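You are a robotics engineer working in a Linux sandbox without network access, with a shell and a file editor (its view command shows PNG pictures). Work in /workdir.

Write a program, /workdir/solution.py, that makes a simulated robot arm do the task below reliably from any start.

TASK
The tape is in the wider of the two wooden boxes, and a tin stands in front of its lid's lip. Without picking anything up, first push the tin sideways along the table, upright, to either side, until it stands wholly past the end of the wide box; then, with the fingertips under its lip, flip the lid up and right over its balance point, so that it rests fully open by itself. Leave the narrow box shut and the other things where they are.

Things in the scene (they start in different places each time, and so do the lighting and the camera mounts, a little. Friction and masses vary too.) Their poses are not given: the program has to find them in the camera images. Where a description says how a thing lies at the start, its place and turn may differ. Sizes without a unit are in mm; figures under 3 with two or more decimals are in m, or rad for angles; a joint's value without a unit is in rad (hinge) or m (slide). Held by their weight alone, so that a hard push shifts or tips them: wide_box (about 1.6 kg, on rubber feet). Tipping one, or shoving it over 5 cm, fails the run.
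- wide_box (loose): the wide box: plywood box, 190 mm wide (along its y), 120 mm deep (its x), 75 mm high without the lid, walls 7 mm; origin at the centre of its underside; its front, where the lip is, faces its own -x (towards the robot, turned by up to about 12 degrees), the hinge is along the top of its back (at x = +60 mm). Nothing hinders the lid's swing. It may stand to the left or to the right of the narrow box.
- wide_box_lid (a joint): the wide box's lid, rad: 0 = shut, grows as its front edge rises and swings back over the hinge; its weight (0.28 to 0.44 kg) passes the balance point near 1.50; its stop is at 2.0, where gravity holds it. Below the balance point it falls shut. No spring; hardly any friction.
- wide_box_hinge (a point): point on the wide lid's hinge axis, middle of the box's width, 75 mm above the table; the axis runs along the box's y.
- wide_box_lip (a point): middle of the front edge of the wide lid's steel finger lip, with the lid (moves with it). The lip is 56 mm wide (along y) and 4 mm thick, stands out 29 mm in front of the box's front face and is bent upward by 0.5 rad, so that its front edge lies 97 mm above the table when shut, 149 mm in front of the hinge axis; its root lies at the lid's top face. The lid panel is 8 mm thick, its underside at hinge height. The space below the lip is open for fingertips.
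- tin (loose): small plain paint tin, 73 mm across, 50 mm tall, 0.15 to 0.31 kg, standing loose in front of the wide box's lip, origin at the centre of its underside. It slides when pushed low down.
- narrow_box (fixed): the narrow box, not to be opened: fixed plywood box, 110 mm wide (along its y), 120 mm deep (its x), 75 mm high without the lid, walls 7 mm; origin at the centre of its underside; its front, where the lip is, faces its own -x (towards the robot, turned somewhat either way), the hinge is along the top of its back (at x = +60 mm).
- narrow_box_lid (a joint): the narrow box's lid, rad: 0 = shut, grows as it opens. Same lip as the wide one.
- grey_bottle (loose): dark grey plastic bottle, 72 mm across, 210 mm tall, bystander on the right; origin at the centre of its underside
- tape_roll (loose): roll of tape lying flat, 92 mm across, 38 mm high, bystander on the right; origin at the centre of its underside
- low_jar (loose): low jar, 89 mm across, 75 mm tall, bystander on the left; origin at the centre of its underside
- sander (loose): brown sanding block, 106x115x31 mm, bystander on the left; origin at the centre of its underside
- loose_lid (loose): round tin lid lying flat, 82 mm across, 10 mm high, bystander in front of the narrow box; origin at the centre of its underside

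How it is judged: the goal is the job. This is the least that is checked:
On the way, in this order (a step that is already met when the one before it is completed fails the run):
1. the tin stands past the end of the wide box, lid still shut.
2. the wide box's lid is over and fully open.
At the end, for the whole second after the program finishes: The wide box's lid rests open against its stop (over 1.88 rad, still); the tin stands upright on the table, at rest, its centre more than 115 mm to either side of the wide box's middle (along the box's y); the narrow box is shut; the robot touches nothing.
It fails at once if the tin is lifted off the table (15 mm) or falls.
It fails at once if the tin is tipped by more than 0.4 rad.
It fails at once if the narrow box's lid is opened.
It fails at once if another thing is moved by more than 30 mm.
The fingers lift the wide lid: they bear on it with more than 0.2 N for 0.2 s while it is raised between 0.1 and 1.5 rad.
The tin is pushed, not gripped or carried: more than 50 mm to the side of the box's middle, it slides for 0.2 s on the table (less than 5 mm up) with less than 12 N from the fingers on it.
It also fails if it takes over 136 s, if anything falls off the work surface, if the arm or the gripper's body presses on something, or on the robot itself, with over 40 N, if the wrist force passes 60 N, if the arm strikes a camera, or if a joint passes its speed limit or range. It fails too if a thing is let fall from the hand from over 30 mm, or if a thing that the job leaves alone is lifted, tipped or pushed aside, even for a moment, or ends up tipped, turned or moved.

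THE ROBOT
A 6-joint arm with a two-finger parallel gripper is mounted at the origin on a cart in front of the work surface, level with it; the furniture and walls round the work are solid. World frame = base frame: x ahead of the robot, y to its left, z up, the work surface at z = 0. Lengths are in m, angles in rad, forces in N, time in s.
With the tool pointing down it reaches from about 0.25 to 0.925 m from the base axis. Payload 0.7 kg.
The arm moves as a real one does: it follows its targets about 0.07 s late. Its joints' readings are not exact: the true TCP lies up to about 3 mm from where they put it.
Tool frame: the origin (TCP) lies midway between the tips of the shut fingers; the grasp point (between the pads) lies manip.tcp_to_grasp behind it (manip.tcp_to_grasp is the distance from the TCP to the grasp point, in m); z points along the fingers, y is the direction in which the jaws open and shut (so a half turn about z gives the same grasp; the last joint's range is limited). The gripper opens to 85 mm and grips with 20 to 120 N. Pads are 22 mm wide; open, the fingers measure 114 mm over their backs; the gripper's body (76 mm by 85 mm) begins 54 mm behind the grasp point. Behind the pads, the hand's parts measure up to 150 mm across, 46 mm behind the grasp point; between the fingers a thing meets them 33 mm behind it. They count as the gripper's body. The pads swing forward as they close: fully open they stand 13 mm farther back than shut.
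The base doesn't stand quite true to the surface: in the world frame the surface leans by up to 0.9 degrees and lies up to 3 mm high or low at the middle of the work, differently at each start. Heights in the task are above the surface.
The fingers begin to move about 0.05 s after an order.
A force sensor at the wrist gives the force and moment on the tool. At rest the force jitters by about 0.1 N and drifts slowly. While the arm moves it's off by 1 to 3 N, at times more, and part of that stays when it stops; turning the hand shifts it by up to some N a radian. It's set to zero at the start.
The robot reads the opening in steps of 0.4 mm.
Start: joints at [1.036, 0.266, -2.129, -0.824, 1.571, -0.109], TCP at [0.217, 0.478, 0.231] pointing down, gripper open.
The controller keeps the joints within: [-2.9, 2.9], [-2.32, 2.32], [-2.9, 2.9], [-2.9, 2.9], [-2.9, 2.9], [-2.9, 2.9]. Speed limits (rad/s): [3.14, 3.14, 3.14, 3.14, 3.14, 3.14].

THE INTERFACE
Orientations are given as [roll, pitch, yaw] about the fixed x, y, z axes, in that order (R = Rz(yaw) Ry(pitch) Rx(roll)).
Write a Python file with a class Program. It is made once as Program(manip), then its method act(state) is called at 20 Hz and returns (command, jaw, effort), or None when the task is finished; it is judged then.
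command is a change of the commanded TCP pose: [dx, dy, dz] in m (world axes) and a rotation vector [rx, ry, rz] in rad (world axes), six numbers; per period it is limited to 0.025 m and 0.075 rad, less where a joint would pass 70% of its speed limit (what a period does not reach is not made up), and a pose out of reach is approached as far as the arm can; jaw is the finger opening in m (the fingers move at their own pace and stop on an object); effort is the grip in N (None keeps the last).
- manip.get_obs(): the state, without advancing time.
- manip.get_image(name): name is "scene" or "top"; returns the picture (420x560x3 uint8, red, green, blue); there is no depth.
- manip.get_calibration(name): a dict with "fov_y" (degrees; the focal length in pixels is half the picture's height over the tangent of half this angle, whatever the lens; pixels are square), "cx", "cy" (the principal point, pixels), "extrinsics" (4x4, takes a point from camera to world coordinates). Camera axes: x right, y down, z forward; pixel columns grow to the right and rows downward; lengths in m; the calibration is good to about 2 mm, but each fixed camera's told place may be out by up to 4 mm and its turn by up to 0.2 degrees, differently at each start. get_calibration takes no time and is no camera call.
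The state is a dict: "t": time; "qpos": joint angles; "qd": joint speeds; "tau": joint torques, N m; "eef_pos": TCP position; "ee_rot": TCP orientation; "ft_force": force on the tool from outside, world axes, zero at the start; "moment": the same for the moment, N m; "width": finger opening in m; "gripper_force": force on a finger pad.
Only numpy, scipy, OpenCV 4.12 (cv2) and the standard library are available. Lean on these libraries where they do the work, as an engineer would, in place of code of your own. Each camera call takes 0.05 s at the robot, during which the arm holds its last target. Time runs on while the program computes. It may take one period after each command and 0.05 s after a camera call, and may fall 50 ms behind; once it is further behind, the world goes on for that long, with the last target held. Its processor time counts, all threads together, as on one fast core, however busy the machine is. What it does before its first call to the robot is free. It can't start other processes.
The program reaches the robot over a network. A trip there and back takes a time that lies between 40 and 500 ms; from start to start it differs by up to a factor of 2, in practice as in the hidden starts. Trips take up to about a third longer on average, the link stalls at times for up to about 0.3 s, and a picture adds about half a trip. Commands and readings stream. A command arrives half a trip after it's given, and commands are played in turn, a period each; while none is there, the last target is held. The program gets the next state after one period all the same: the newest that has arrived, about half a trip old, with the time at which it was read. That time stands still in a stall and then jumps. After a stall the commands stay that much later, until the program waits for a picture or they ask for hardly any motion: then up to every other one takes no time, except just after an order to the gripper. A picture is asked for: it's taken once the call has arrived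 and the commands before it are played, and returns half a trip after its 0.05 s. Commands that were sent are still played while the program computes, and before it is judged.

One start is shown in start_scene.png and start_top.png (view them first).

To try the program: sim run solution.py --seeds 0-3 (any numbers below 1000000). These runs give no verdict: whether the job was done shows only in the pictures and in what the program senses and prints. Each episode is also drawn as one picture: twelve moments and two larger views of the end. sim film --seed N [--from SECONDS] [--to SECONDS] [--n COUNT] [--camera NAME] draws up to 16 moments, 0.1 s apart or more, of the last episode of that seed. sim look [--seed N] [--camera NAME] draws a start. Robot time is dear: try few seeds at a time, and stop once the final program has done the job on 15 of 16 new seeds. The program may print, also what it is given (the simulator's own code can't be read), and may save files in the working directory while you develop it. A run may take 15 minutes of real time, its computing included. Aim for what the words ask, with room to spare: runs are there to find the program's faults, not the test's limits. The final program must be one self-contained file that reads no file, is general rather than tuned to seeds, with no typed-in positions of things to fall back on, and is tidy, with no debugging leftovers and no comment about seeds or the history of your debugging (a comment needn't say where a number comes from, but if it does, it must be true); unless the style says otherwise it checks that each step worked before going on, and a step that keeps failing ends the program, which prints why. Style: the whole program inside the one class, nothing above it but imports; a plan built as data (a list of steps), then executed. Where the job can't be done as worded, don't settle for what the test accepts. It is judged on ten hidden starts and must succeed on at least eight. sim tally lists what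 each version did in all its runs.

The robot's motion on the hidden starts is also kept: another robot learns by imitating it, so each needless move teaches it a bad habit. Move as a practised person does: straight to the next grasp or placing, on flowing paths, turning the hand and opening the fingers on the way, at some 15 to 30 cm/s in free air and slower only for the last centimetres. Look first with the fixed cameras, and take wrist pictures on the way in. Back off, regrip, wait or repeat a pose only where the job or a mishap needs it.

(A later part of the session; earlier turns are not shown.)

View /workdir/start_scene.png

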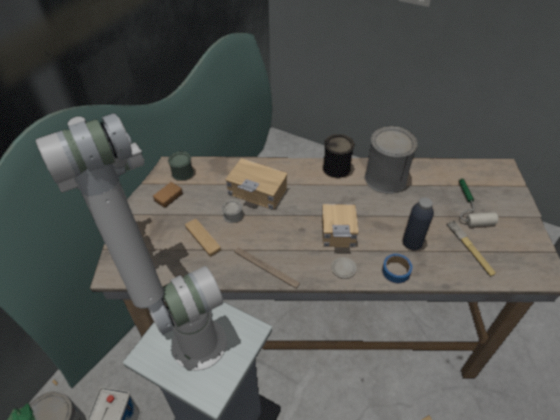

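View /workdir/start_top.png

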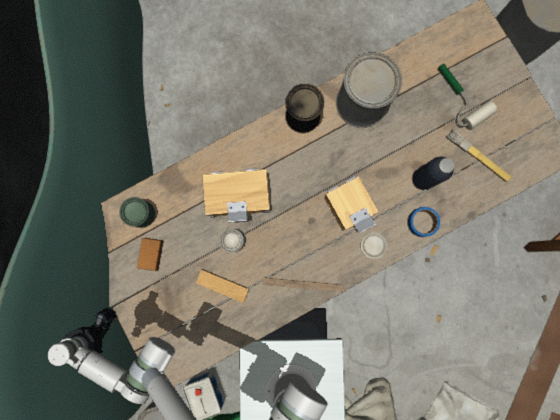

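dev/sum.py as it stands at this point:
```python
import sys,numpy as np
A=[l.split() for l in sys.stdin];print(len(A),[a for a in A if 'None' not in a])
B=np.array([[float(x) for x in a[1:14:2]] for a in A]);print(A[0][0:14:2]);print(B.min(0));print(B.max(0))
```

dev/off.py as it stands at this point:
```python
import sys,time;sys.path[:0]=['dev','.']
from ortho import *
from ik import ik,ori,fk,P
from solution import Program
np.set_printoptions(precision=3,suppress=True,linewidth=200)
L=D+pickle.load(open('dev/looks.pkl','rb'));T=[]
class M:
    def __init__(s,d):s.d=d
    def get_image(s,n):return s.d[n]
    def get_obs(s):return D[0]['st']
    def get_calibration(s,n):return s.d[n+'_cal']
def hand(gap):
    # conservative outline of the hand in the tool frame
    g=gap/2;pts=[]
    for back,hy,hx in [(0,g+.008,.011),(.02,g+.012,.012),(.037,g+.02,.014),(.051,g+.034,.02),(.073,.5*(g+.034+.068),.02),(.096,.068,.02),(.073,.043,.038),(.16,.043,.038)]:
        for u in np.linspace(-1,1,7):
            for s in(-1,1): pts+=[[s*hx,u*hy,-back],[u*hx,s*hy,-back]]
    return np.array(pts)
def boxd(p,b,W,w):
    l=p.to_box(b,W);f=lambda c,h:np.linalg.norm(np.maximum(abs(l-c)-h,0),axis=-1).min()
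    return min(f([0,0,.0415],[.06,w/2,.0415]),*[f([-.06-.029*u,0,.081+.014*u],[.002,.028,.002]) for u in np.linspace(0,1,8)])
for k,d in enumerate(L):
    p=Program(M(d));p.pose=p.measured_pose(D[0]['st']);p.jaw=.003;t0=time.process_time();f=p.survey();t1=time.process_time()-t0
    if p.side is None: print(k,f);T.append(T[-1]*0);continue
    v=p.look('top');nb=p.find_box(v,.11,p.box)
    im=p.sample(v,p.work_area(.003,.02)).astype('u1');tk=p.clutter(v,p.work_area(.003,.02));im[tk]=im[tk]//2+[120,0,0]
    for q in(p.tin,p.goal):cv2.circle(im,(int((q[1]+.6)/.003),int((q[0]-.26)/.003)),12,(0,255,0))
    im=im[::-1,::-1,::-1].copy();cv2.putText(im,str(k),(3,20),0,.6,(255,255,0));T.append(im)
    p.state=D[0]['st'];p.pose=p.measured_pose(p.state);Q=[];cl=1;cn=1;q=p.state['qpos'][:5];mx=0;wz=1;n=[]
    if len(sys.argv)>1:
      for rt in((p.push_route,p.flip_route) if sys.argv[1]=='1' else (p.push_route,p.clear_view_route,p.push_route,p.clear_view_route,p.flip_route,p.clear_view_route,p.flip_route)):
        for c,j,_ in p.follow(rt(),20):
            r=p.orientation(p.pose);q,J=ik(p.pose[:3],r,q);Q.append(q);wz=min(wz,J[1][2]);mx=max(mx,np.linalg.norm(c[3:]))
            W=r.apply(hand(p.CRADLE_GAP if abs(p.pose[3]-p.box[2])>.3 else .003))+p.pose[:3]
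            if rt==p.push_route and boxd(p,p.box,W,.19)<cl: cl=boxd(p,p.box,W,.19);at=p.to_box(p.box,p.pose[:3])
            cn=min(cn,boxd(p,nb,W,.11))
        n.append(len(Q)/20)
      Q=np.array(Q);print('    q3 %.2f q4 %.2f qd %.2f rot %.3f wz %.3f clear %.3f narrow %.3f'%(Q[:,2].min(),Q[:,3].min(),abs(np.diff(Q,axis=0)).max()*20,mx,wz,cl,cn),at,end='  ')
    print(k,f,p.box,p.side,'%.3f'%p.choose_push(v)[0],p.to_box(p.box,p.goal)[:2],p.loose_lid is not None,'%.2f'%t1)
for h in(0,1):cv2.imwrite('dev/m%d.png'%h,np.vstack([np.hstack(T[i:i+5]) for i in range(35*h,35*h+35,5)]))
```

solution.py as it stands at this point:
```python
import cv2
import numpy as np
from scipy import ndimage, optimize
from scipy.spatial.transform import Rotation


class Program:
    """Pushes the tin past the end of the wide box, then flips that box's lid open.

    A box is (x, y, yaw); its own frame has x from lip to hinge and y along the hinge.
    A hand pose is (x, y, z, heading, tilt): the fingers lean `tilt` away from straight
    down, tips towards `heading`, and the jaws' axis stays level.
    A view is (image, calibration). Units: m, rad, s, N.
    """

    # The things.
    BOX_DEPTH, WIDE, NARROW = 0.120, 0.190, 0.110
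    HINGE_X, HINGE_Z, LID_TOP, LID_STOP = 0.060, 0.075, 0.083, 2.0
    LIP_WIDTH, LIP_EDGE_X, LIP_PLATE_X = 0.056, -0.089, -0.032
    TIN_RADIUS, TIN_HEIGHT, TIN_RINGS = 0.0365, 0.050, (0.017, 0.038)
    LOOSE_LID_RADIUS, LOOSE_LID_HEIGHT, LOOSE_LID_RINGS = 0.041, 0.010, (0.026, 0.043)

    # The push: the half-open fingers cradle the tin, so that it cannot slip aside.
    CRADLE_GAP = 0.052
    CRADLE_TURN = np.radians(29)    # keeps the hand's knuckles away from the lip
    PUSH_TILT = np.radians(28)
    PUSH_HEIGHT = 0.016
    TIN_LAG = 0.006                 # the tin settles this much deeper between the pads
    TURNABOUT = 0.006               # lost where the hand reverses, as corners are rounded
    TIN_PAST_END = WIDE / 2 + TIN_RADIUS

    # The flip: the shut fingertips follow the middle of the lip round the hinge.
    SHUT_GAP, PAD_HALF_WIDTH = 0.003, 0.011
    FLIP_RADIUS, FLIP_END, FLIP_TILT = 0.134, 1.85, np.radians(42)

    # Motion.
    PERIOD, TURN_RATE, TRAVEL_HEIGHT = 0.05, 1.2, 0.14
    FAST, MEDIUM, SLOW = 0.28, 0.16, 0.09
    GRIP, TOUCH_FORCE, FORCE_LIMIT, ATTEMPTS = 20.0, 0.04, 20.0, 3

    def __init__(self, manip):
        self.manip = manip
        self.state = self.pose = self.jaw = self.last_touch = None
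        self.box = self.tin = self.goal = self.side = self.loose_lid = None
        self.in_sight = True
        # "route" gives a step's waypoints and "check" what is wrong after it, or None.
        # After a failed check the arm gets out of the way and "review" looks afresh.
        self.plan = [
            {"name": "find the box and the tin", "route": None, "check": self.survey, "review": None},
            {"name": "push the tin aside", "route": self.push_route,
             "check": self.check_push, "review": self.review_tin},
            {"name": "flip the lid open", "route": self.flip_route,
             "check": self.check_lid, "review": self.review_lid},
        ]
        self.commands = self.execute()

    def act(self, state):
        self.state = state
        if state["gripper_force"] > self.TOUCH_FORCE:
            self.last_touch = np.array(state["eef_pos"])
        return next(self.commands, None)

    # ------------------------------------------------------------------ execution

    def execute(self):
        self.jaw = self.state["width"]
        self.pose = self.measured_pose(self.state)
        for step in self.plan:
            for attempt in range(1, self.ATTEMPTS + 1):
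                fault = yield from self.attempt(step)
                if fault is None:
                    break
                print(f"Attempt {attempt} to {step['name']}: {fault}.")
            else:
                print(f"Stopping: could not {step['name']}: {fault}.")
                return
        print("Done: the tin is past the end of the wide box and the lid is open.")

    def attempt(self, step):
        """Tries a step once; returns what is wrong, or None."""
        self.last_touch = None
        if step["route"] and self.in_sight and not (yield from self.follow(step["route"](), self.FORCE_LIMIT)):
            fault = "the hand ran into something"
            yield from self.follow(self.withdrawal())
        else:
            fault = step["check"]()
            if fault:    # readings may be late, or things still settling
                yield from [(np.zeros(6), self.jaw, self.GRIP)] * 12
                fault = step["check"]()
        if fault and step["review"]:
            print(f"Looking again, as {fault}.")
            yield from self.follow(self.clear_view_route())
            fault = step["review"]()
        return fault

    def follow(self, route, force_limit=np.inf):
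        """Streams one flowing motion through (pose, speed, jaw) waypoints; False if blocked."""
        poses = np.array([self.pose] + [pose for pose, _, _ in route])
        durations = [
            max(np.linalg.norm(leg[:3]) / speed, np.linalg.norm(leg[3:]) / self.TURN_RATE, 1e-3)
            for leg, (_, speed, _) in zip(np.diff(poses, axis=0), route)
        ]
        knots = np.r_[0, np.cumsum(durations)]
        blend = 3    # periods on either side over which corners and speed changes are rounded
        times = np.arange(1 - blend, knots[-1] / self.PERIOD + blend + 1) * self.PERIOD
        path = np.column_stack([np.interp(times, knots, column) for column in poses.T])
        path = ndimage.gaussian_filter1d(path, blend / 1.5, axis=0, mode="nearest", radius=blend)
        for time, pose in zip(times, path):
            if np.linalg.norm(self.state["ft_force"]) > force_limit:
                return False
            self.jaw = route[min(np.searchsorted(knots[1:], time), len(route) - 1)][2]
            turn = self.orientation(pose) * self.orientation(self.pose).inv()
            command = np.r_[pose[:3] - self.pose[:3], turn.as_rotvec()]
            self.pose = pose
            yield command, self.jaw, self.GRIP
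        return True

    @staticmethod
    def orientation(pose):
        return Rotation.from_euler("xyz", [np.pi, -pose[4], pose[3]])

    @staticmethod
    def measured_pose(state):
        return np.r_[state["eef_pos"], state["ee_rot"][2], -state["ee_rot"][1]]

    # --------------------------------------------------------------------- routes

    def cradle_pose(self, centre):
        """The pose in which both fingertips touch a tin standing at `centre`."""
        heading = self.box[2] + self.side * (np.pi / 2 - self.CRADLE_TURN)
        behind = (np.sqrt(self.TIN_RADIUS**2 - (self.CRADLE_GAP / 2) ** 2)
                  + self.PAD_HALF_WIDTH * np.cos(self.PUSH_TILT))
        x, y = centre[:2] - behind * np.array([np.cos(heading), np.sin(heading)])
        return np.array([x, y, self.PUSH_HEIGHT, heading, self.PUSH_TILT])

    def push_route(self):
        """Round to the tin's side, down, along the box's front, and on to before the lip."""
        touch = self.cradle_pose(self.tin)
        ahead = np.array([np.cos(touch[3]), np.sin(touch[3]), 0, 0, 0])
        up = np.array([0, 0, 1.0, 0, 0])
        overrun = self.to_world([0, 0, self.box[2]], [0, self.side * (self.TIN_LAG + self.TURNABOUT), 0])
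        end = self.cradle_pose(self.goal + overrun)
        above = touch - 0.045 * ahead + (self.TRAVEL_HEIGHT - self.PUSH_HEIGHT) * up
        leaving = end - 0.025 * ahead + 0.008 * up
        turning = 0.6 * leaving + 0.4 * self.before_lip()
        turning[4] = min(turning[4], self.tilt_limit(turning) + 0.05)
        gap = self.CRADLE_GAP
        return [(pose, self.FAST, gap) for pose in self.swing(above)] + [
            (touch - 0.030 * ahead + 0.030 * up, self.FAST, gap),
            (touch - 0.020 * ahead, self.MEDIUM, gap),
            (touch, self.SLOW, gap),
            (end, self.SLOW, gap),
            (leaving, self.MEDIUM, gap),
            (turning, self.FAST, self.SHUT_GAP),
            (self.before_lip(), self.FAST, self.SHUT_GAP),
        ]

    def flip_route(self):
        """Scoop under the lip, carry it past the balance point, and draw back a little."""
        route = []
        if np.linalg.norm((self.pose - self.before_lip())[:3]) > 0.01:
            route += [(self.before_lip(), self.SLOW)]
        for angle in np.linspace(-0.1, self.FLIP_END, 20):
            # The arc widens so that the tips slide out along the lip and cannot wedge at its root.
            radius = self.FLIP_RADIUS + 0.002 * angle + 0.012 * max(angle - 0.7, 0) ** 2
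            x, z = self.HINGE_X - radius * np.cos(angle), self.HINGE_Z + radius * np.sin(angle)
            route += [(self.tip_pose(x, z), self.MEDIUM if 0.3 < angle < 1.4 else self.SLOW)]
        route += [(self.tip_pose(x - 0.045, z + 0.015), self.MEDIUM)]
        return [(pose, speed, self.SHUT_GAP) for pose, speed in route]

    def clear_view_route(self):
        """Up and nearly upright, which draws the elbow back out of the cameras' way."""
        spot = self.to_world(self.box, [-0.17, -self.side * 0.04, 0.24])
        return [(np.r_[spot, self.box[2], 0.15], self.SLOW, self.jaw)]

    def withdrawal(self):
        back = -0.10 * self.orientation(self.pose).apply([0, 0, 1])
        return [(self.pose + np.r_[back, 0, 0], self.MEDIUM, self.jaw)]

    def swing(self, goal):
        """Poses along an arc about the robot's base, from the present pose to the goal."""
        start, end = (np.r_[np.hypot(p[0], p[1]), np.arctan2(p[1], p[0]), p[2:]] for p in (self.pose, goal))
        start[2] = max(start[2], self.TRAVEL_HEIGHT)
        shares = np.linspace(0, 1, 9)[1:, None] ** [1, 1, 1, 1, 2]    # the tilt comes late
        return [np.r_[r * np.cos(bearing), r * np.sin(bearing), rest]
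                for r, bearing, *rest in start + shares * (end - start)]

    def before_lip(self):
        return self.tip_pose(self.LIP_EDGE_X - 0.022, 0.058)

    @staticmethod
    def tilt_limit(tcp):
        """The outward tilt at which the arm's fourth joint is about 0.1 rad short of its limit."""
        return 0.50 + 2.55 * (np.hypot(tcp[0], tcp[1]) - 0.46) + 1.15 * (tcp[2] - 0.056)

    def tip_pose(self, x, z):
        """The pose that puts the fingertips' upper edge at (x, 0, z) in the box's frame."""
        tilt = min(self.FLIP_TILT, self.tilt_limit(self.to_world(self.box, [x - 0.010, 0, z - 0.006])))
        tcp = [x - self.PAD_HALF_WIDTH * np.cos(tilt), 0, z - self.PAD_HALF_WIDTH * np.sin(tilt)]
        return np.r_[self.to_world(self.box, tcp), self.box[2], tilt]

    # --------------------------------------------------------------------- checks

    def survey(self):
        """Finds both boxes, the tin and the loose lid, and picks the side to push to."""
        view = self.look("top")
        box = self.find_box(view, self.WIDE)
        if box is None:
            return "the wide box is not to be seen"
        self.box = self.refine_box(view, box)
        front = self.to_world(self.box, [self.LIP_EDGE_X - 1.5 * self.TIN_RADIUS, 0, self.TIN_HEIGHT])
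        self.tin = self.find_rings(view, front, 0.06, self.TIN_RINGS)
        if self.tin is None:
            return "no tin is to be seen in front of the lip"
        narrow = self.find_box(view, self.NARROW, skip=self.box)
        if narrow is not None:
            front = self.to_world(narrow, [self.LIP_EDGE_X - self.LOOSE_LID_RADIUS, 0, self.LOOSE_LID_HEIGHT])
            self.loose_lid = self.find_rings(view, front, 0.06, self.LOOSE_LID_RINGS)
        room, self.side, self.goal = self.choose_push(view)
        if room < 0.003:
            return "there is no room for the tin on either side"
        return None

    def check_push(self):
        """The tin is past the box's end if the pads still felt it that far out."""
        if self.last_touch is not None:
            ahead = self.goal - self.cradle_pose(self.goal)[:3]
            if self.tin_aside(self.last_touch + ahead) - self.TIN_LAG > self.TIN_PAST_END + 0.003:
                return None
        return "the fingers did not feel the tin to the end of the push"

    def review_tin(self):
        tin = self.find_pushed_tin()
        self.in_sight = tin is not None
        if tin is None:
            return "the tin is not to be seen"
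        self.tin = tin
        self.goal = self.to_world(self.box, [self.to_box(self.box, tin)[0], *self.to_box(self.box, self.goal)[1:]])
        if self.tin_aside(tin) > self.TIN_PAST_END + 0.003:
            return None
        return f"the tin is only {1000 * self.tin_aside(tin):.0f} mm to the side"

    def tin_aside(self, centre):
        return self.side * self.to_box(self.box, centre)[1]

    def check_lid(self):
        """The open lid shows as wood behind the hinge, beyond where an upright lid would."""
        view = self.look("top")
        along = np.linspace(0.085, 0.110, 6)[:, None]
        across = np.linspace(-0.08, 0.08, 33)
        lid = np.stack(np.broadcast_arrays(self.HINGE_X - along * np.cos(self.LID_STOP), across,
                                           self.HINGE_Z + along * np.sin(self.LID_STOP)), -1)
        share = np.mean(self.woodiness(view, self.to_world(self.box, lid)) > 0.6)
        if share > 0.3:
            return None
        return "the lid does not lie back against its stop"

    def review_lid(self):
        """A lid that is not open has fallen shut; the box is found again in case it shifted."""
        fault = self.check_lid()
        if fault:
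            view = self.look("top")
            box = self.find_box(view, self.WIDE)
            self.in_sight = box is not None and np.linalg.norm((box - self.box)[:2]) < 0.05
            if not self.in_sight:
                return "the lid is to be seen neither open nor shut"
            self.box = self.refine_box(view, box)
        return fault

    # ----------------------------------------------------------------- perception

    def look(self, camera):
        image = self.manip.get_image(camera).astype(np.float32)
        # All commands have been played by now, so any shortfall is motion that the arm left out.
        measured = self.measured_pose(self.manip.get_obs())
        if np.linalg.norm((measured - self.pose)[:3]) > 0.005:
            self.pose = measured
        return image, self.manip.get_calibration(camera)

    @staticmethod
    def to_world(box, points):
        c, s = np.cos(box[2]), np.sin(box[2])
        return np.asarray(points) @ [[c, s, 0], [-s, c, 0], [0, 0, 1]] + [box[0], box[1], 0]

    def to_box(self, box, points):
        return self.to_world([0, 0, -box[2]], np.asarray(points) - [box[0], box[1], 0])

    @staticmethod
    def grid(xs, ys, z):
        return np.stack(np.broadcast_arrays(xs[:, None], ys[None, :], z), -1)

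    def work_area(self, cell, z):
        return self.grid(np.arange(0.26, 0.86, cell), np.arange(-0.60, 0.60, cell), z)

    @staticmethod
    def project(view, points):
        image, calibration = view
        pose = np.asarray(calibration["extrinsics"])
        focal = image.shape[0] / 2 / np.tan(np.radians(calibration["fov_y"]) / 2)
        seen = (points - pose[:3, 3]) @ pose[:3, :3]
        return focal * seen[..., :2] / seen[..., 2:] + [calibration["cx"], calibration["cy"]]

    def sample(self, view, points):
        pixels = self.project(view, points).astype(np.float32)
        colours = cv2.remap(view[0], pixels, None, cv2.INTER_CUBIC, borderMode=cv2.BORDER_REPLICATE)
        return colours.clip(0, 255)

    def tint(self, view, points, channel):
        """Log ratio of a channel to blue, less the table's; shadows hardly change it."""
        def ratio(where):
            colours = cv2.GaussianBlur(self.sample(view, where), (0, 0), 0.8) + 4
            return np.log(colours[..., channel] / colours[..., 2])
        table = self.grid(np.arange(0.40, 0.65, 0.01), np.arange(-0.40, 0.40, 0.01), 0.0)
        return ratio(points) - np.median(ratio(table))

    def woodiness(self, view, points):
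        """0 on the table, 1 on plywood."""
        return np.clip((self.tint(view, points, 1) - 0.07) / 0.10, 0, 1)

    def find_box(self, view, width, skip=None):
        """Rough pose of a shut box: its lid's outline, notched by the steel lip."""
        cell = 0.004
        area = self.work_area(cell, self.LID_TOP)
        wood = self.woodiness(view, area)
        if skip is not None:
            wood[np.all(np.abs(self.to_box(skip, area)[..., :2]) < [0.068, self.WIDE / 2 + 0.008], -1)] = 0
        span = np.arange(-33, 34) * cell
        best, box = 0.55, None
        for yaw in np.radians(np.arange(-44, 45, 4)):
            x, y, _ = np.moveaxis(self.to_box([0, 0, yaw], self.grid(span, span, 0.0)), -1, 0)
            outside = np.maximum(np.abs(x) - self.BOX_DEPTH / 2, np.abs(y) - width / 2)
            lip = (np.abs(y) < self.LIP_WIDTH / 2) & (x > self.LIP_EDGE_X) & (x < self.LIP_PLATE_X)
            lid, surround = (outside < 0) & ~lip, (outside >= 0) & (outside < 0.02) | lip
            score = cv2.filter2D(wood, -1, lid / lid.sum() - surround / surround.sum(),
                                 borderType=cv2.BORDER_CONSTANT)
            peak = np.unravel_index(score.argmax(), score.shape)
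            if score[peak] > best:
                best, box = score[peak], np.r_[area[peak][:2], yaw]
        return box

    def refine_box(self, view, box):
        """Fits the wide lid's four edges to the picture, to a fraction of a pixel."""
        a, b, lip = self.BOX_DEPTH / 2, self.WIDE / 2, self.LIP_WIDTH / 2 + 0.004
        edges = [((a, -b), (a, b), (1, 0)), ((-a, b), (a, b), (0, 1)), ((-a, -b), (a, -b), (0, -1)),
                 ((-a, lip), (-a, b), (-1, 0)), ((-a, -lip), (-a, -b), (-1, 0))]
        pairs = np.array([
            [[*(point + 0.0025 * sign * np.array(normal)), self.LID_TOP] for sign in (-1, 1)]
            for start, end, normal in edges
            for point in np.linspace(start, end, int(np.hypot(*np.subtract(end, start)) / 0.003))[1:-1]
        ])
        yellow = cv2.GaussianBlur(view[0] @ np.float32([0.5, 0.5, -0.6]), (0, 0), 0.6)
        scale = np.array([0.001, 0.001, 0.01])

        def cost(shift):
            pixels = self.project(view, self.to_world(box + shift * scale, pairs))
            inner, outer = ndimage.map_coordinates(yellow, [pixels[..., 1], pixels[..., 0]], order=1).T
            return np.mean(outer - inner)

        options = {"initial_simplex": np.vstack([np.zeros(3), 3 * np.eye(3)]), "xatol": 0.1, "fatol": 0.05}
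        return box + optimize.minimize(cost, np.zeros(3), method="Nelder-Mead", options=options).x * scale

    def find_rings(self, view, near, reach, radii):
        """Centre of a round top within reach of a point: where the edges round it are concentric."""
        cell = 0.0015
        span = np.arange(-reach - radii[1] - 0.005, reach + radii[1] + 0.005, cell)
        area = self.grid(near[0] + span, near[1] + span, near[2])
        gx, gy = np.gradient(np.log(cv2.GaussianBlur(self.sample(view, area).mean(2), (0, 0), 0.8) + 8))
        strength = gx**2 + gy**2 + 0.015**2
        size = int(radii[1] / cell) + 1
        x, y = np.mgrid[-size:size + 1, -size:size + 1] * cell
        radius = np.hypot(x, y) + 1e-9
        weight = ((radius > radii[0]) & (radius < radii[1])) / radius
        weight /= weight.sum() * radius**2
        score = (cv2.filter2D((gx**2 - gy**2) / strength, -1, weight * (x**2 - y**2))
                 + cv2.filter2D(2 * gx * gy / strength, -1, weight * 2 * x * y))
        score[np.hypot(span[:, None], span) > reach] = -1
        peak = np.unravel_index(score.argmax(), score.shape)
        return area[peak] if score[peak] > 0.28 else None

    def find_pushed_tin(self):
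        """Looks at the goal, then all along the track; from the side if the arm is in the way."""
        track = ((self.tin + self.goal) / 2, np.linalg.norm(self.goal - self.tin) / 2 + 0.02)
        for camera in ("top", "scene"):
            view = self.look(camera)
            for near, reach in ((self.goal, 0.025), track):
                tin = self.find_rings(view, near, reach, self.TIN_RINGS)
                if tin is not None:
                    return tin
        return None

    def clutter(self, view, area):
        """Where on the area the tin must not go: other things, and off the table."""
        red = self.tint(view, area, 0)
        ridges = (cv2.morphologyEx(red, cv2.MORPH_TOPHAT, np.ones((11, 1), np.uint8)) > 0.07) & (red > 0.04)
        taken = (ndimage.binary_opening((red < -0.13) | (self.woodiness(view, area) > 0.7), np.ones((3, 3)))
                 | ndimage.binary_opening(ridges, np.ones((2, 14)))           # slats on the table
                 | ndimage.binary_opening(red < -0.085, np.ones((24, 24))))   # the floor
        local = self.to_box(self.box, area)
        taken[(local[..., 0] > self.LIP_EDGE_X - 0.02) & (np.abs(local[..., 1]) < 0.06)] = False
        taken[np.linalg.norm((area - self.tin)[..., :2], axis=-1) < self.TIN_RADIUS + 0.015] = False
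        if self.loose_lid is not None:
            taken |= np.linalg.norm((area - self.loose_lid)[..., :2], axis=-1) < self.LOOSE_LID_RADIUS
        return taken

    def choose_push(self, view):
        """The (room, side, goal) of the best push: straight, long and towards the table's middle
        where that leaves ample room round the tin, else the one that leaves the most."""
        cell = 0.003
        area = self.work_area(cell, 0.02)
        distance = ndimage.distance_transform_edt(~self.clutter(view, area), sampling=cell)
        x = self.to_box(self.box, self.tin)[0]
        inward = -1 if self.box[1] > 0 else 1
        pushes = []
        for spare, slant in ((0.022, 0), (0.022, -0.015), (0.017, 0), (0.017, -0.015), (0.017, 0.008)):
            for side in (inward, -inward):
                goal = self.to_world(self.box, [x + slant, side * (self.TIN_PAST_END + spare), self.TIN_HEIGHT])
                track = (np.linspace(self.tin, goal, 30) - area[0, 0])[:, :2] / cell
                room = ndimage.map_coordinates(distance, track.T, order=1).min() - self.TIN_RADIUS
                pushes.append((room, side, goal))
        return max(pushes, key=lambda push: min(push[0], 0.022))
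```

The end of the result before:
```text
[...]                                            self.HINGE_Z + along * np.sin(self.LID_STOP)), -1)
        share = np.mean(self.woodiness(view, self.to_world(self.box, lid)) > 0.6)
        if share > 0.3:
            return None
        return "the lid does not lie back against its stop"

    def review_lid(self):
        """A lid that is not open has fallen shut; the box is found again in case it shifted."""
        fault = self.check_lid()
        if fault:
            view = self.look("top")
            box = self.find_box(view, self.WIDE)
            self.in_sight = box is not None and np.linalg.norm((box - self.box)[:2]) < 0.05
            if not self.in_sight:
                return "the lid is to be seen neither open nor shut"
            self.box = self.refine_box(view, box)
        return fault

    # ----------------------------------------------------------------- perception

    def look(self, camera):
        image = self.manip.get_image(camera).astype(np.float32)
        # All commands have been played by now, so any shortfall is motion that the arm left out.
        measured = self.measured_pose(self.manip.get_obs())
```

```bash
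cd /workdir; sed -i '/start\[2\] = max(start\[2\]/d; s/self.pose)\[:3\]) > 0.005/self.pose)[:3]) > 0.008/' solution.py; sim run solution.py --seeds 2000-2003
```

```text
seed 2000: ran (14.12 s, 0.2 s of it while the program computed)
  peaks (forces smoothed over 0.04 s; joint_speed as a share of its limit): {'wrist_N': 4.46, 'joint_speed': 0.41}
  printed:
    Done: the tin is past the end of the wide box and the lid is open.
seed 2001: ran (13.02 s, 0.18 s of it while the program computed)
  peaks (forces smoothed over 0.04 s; joint_speed as a share of its limit): {'wrist_N': 2.83, 'joint_speed': 0.44}
  printed:
    Done: the tin is past the end of the wide box and the lid is open.
seed 2002: ran (13.04 s, 0.2 s of it while the program computed)
  peaks (forces smoothed over 0.04 s; joint_speed as a share of its limit): {'wrist_N': 3.04, 'joint_speed': 0.37}
  printed:
    Done: the tin is past the end of the wide box and the lid is open.
seed 2003: ran (13.62 s, 0.19 s of it while the program computed)
  peaks (forces smoothed over 0.04 s; joint_speed as a share of its limit): {'wrist_N': 3.7, 'joint_speed': 0.43}
  printed:
    Done: the tin is past the end of the wide box and the lid is open.
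seed 2000 drawn, picture: /workdir/pics/film_23_2000.png
seed 2001 drawn, picture: /workdir/pics/film_23_2001.png
seed 2002 drawn, picture: /workdir/pics/film_23_2002.png
seed 2003 drawn, picture: /workdir/pics/film_23_2003.png
4 run
```

```bash
cd /workdir; cat > dev/ends.py <<'E'
import sys,glob,cv2,numpy as np,subprocess,os
T=[]
for s in range(int(sys.argv[1]),int(sys.argv[2])+1):
    f=cv2.imread(glob.glob(f'pics/film_*_{s}.png')[0])[675:,:600]
    a=cv2.imread(subprocess.check_output(f'sim look --seed {s} --camera top',shell=True,text=True).split()[1]);a=cv2.resize(a,(600,450),interpolation=cv2.INTER_CUBIC)
    r=np.hstack([cv2.resize(x[110:340,100:520],None,fx=2,fy=2,interpolation=cv2.INTER_CUBIC) for x in(a,f)]);cv2.putText(r,str(s),(5,25),0,.8,(0,255,255),2);T.append(r)
cv2.imwrite('dev/m.png',np.vstack(T))
E
python3 dev/ends.py 2000 2003
```

View /workdir/dev/m.png

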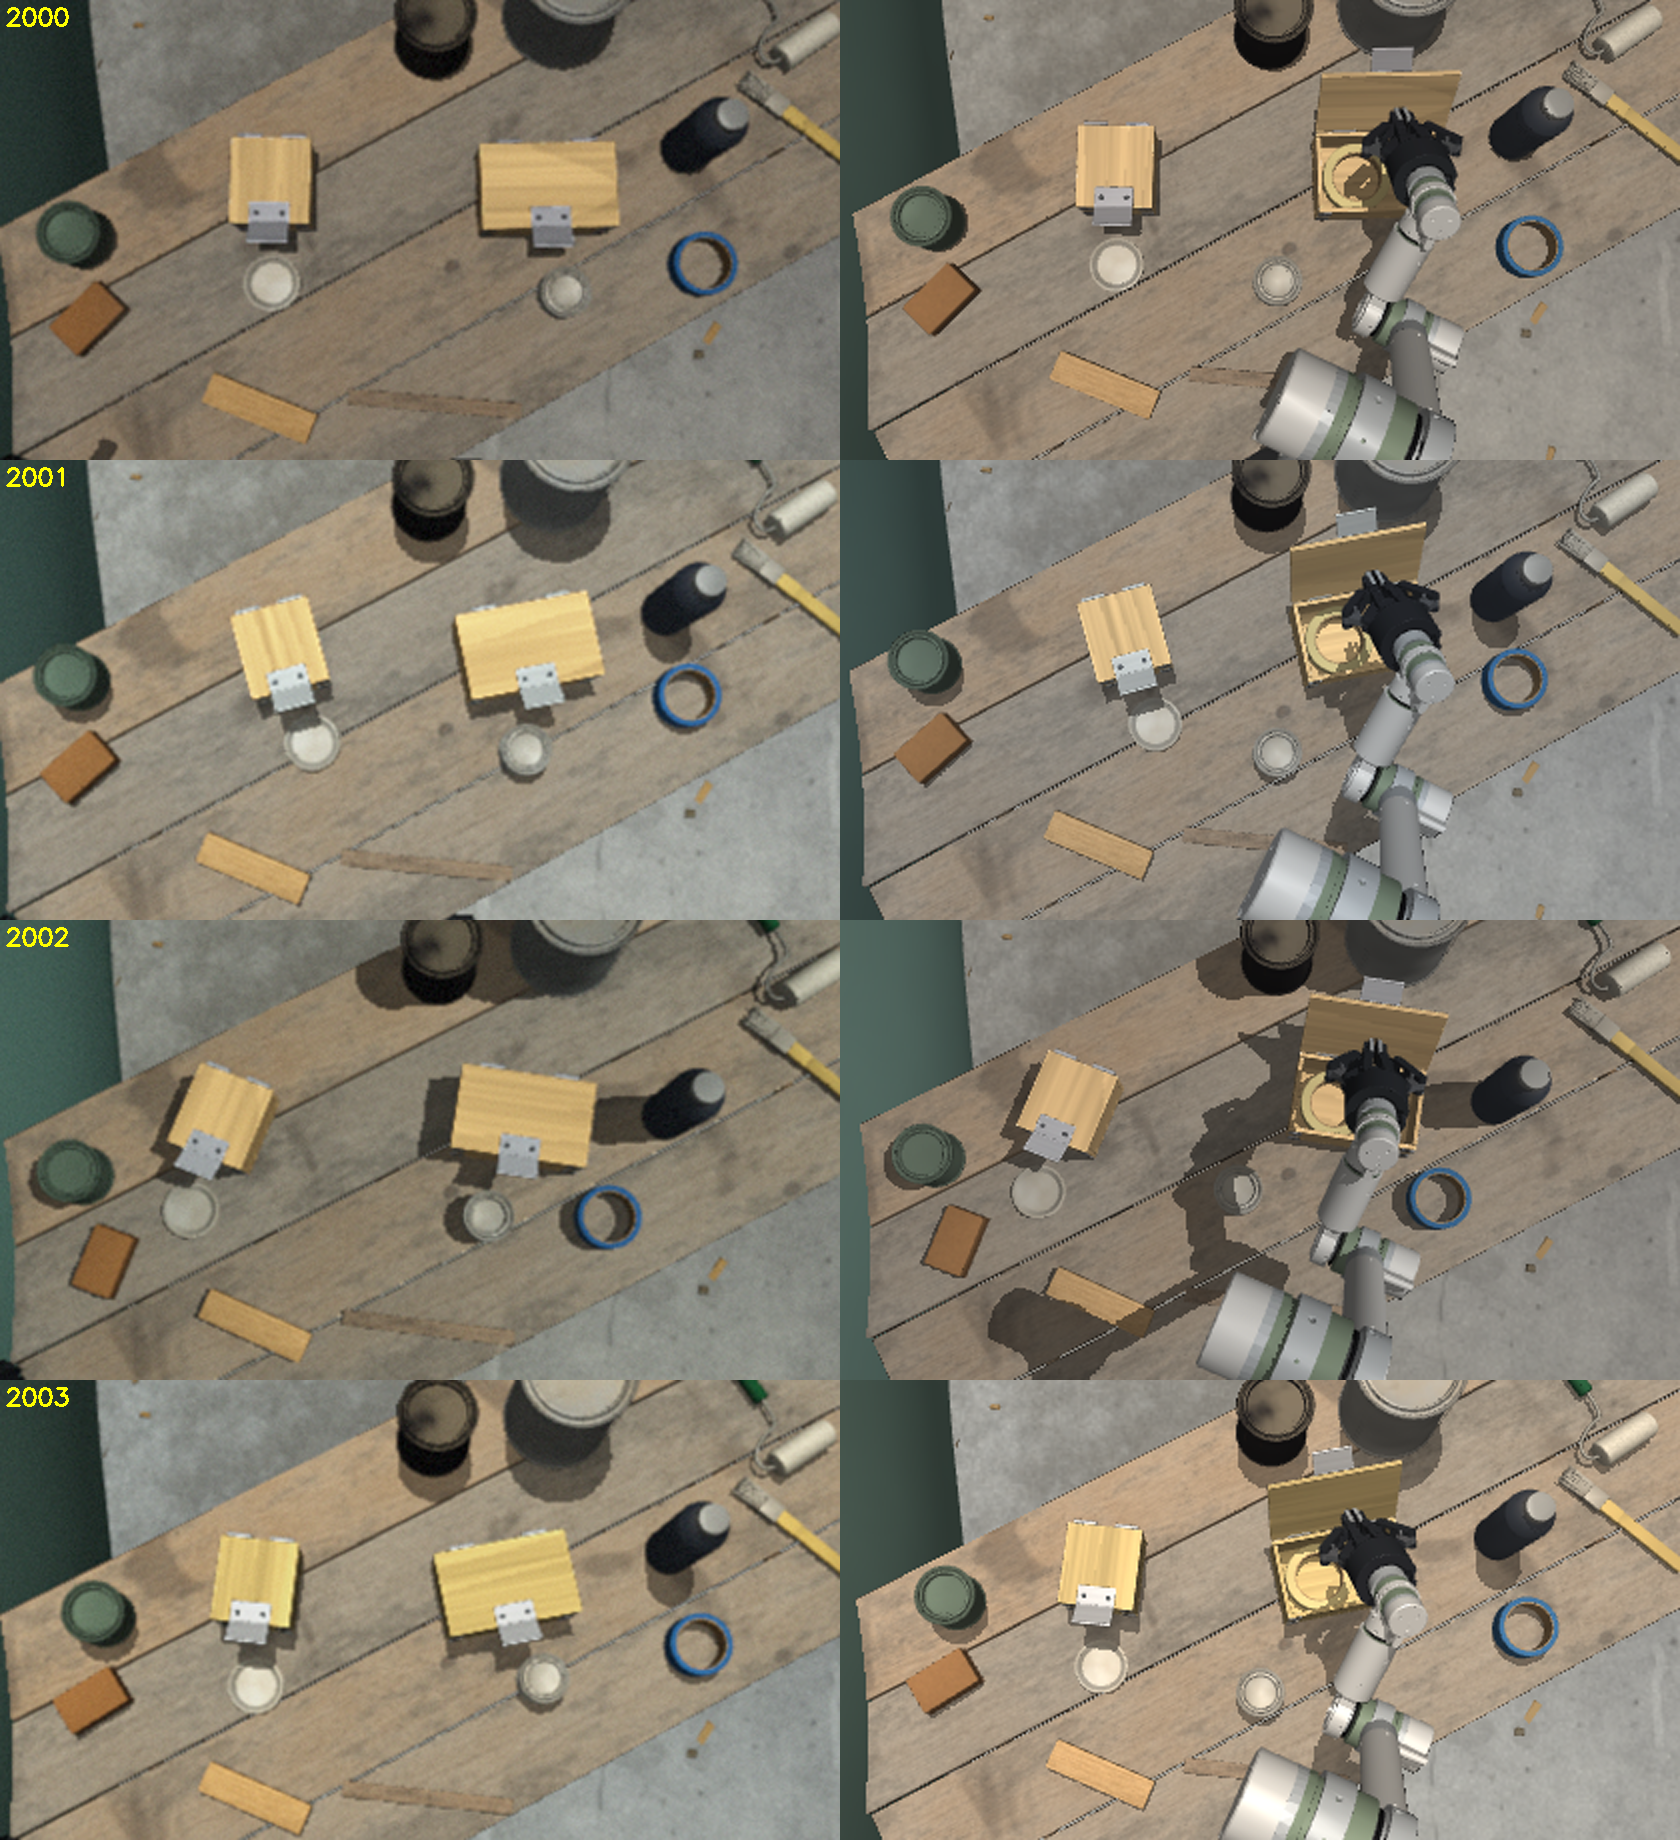

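```bash
cd /workdir; cat > dev/by.py <<'E'
src=open('dev/off.py').read();exec(src[:src.index('for k,d in enumerate')])
from scipy import ndimage
o=[]
for k,d in enumerate(L):
    p=Program(M(d));p.state=D[0]['st'];p.pose=p.measured_pose(p.state);p.survey();v=p.look('top');C=[]
    for z,r,f,sel in((.075,.045,lambda a:(p.tint(v,a,0)-p.tint(v,a,1)<-.12),lambda a:(a[...,1]>.2)&(a[...,1]<.56)&(a[...,0]<.66)&(a[...,0]>.4)),(.038,.046,lambda a:p.tint(v,a,0)<-.55,lambda a:(a[...,1]<-.2)&(a[...,0]<.6))):
        a=p.work_area(.003,z);m=ndimage.binary_opening(ndimage.binary_fill_holes(f(a)&sel(a)),np.ones((12,12)));lab,n=ndimage.label(m)
        cs=[a[lab==i+1].mean(0) for i in range(n)];C.append((min(cs,key=lambda c:np.linalg.norm(c-p.tin)) if cs else np.ones(3)*9,r,z))
    cl=[1,1]
    for rt in(p.push_route,p.flip_route):
        for _ in p.follow(rt()):
            W=p.orientation(p.pose).apply(hand(.052))+p.pose[:3]
            for i,(c,r,z) in enumerate(C): cl[i]=min(cl[i],np.hypot(np.maximum(np.linalg.norm(W[:,:2]-c[:2],axis=1)-r,0),np.maximum(W[:,2]-z,0)).min())
    o.append([k,*cl,*[np.linalg.norm((c[0]-p.tin)[:2]) for c in C]])
o=np.array(o);print(o[o[:,1].argsort()[:5]]);print(o[o[:,2].argsort()[:5]])
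E
python3 dev/by.py
```

```text
[[60.     0.     0.444  0.148  0.631]
 [15.     0.048  0.414  0.191  0.605]
 [18.     0.053  0.449  0.189  0.64 ]
 [49.     0.062  0.514  0.224  0.66 ]
 [56.     0.063  0.521  0.219  0.733]]
[[25.     0.192  0.022  0.746  0.17 ]
 [52.     0.2    0.026  0.6    0.168]
 [13.     0.163  0.028  0.668  0.178]
 [ 1.     0.16   0.054  0.597  0.212]
 [54.     0.197  0.06   0.664  0.207]]
```

```bash
cd /workdir; python3 - <<'E'
s=open('solution.py').read()
def rep(a,b):
    global s
    assert a in s,a
    s=s.replace(a,b)
def between(a,b,new):
    global s
    i=s.index(a);j=s.index(b,i) if b else len(s);s=s[:i]+new+s[j:]
between("    CRADLE_GAP =","    PUSH_HEIGHT",'''    # A stance is the hand's (turn towards the box, tilt); the turn keeps the knuckles off the lip.
    # The first is the pushing stance, the others are for getting at the tin where room is short.
    STANCES = np.radians([[29, 28], [36, 25], [43, 22]])
    CRADLE_GAP = 0.056
''')
rep("    TIN_PAST_END = WIDE / 2 + TIN_RADIUS\n","""    TIN_PAST_END = WIDE / 2 + TIN_RADIUS
    RUN_UP, AMPLE_ROOM = 0.020, 0.022
    # Corners of the knuckles and the gripper's body that hang lowest, in the tool's frame.
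    HAND_CORNERS = [(-x, side * y, -z) for side in (-1, 1) for x, y, z in (
        (0.020, 0.062, 0.051), (0.020, 0.068, 0.096), (0.038, 0.043, 0.073), (0.038, 0.043, 0.120))]
""")
rep("self.box = self.tin = self.goal = self.side = self.loose_lid = None","self.box = self.narrow = self.tin = self.loose_lid = None\n        self.side = self.stance = self.goal = None")
between("    def cradle_pose","    def push_route",'''    def cradle_pose(self, centre, side, stance):
        """The pose in which both fingertips touch a tin standing at `centre`."""
        turn, tilt = stance
        heading = self.box[2] + side * (np.pi / 2 - turn)
        behind = np.sqrt(self.TIN_RADIUS**2 - (self.CRADLE_GAP / 2) ** 2) + self.PAD_HALF_WIDTH * np.cos(tilt)
        x, y = centre[:2] - behind * np.array([np.cos(heading), np.sin(heading)])
        return np.array([x, y, self.PUSH_HEIGHT, heading, tilt])

    @staticmethod
    def shifted(pose, back, up):
        return pose + [-back * np.cos(pose[3]), -back * np.sin(pose[3]), up, 0, 0]

''')
between("        touch = self.cradle_pose(self.tin)","        turning = 0.6",'''        overrun = self.to_world([0, 0, self.box[2]], [0, self.side * (self.TIN_LAG + self.TURNABOUT), 0])
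        touch = self.cradle_pose(self.tin, self.side, self.stance)
        under_way = self.cradle_pose(0.7 * self.tin + 0.3 * self.goal, self.side, self.STANCES[0])
        end = self.cradle_pose(self.goal + overrun, self.side, self.STANCES[0])
        above = self.shifted(touch, 0.035, self.TRAVEL_HEIGHT - self.PUSH_HEIGHT)
        leaving = self.shifted(end, 0.025, 0.008)
''')
rep("(touch - 0.030 * ahead + 0.030 * up,","(self.shifted(touch, self.RUN_UP + 0.007, 0.030),")
rep("(touch - 0.020 * ahead,","(self.shifted(touch, self.RUN_UP, 0),")
rep("            (end, self.SLOW","            (under_way, self.SLOW, gap),\n            (end, self.SLOW")
rep("self.cradle_pose(self.goal)[:3]","self.cradle_pose(self.goal, self.side, self.STANCES[0])[:3]")
between("        narrow = self.find_box","    def check_push",'''        self.narrow = self.find_box(view, self.NARROW, skip=self.box)
        if self.narrow is not None:
            front = [self.LIP_EDGE_X - self.LOOSE_LID_RADIUS, 0, self.LOOSE_LID_HEIGHT]
            self.loose_lid = self.find_rings(view, self.to_world(self.narrow, front), 0.06, self.LOOSE_LID_RINGS)
        room, self.side, self.stance, self.goal = self.choose_push(view)
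        if room < 0:
            return "there is no room to push the tin to either side"
        return None

''')
between("    def choose_push",None,'''    def tall_things(self, view, area):
        """Where on the area the hand's knuckles must not go: the green jar and the narrow box."""
        green = self.tint(view, area, 1) - self.tint(view, area, 0) > 0.12
        blue = self.tint(view, area, 1) < -0.10
        tall = ndimage.binary_opening(green & ~blue, np.ones((9, 9)))
        if self.narrow is not None:
            x, y, _ = np.moveaxis(self.to_box(self.narrow, area), -1, 0)
            half_width = np.where(x < -self.BOX_DEPTH / 2, self.LIP_WIDTH, self.NARROW) / 2
            tall |= (x > self.LIP_EDGE_X) & (x < self.HINGE_X) & (np.abs(y) < half_width)
        return tall

    def choose_push(self, view):
        """The (room, side, stance, goal) of the best push: straight, long and towards the table's
        middle if that leaves ample room round tin and hand, else the one that leaves the most."""
        cell = 0.003
        low, high = self.work_area(cell, 0.02), self.work_area(cell, 0.06)
        to_clutter = ndimage.distance_transform_edt(~self.clutter(view, low), sampling=cell)
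        to_tall = ndimage.distance_transform_edt(~self.tall_things(view, high), sampling=cell)

        def least(distances, points):
            cells = (points - low[0, 0])[:, :2] / cell
            return ndimage.map_coordinates(distances, cells.T, order=1, mode="nearest").min()

        x = self.to_box(self.box, self.tin)[0]
        inward = -1 if self.box[1] > 0 else 1
        pushes = []
        for spare, slant in ((0.022, 0), (0.022, -0.015), (0.017, 0), (0.017, -0.015), (0.017, 0.008)):
            for side in (inward, -inward):
                goal = self.to_world(self.box, [x + slant, side * (self.TIN_PAST_END + spare), self.TIN_HEIGHT])
                tin_room = least(to_clutter, np.linspace(self.tin, goal, 30)) - self.TIN_RADIUS
                for stance in self.STANCES:
                    start = self.shifted(self.cradle_pose(self.tin, side, stance), self.RUN_UP, 0)
                    hand_room = least(to_tall, start[:3] + self.orientation(start).apply(self.HAND_CORNERS))
                    pushes.append((min(tin_room, hand_room, self.AMPLE_ROOM), side, stance, goal))
        return max(pushes, key=lambda push: push[0])
''')
rep("        if room < 0:","        if room < 0.002:")
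open('solution.py','w').write(s)
s=open('dev/off.py').read()
rep("im[tk]=im[tk]//2+[120,0,0]","im[tk]=im[tk]//2+[120,0,0];tk=p.tall_things(v,p.work_area(.003,.06));im[tk]=im[tk]//2+[0,0,120]")
rep("p.side,'","p.side,np.degrees(p.stance),'")
open('dev/off.py','w').write(s)
E
sed -i 's/hand(.052)/hand(.056)/' dev/by.py
python3 dev/by.py & python3 dev/off.py 1 > dev/o1.txt; wait; python3 dev/sum.py < dev/o1.txt; grep -v '29. 28' dev/o1.txt | cut -c1-200;  grep -v ' 0.022 \[' dev/o1.txt | cut -c1-200
```

View /workdir/dev/m1.png

```text
[[60.     0.007  0.441  0.148  0.631]
 [15.     0.048  0.411  0.191  0.605]
 [18.     0.053  0.446  0.189  0.64 ]
 [49.     0.063  0.512  0.224  0.66 ]
 [56.     0.063  0.518  0.219  0.733]]
[[25.     0.192  0.022  0.746  0.17 ]
 [52.     0.199  0.027  0.6    0.168]
 [13.     0.163  0.029  0.668  0.178]
 [ 1.     0.159  0.056  0.597  0.212]
 [54.     0.196  0.06   0.664  0.207]]
70 []
['q3', 'q4', 'qd', 'rot', 'wz', 'clear', 'narrow']
[-2.78  -2.8    0.85   0.06   0.099  0.013  0.039]
[-2.41  -2.43   1.38   0.06   0.159  0.031  0.308]
    q3 -2.63 q4 -2.65 qd 1.03 rot 0.060 wz 0.126 clear 0.023 narrow 0.220 [-0.163 -0.057  0.016]  60 None [ 0.579  0.193 -0.071] -1 [43. 22.] 0.009 [-0.147 -0.153] True 0.22
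    q3 -2.63 q4 -2.65 qd 1.03 rot 0.060 wz 0.126 clear 0.023 narrow 0.220 [-0.163 -0.057  0.016]  60 None [ 0.579  0.193 -0.071] -1 [43. 22.] 0.009 [-0.147 -0.153] True 0.22
    q3 -2.56 q4 -2.69 qd 1.01 rot 0.060 wz 0.113 clear 0.024 narrow 0.068 [-0.164  0.039  0.016]  66 None [ 0.599 -0.241 -0.171] 1 [29. 28.] 0.014 [-0.148  0.149] True 0.23
```

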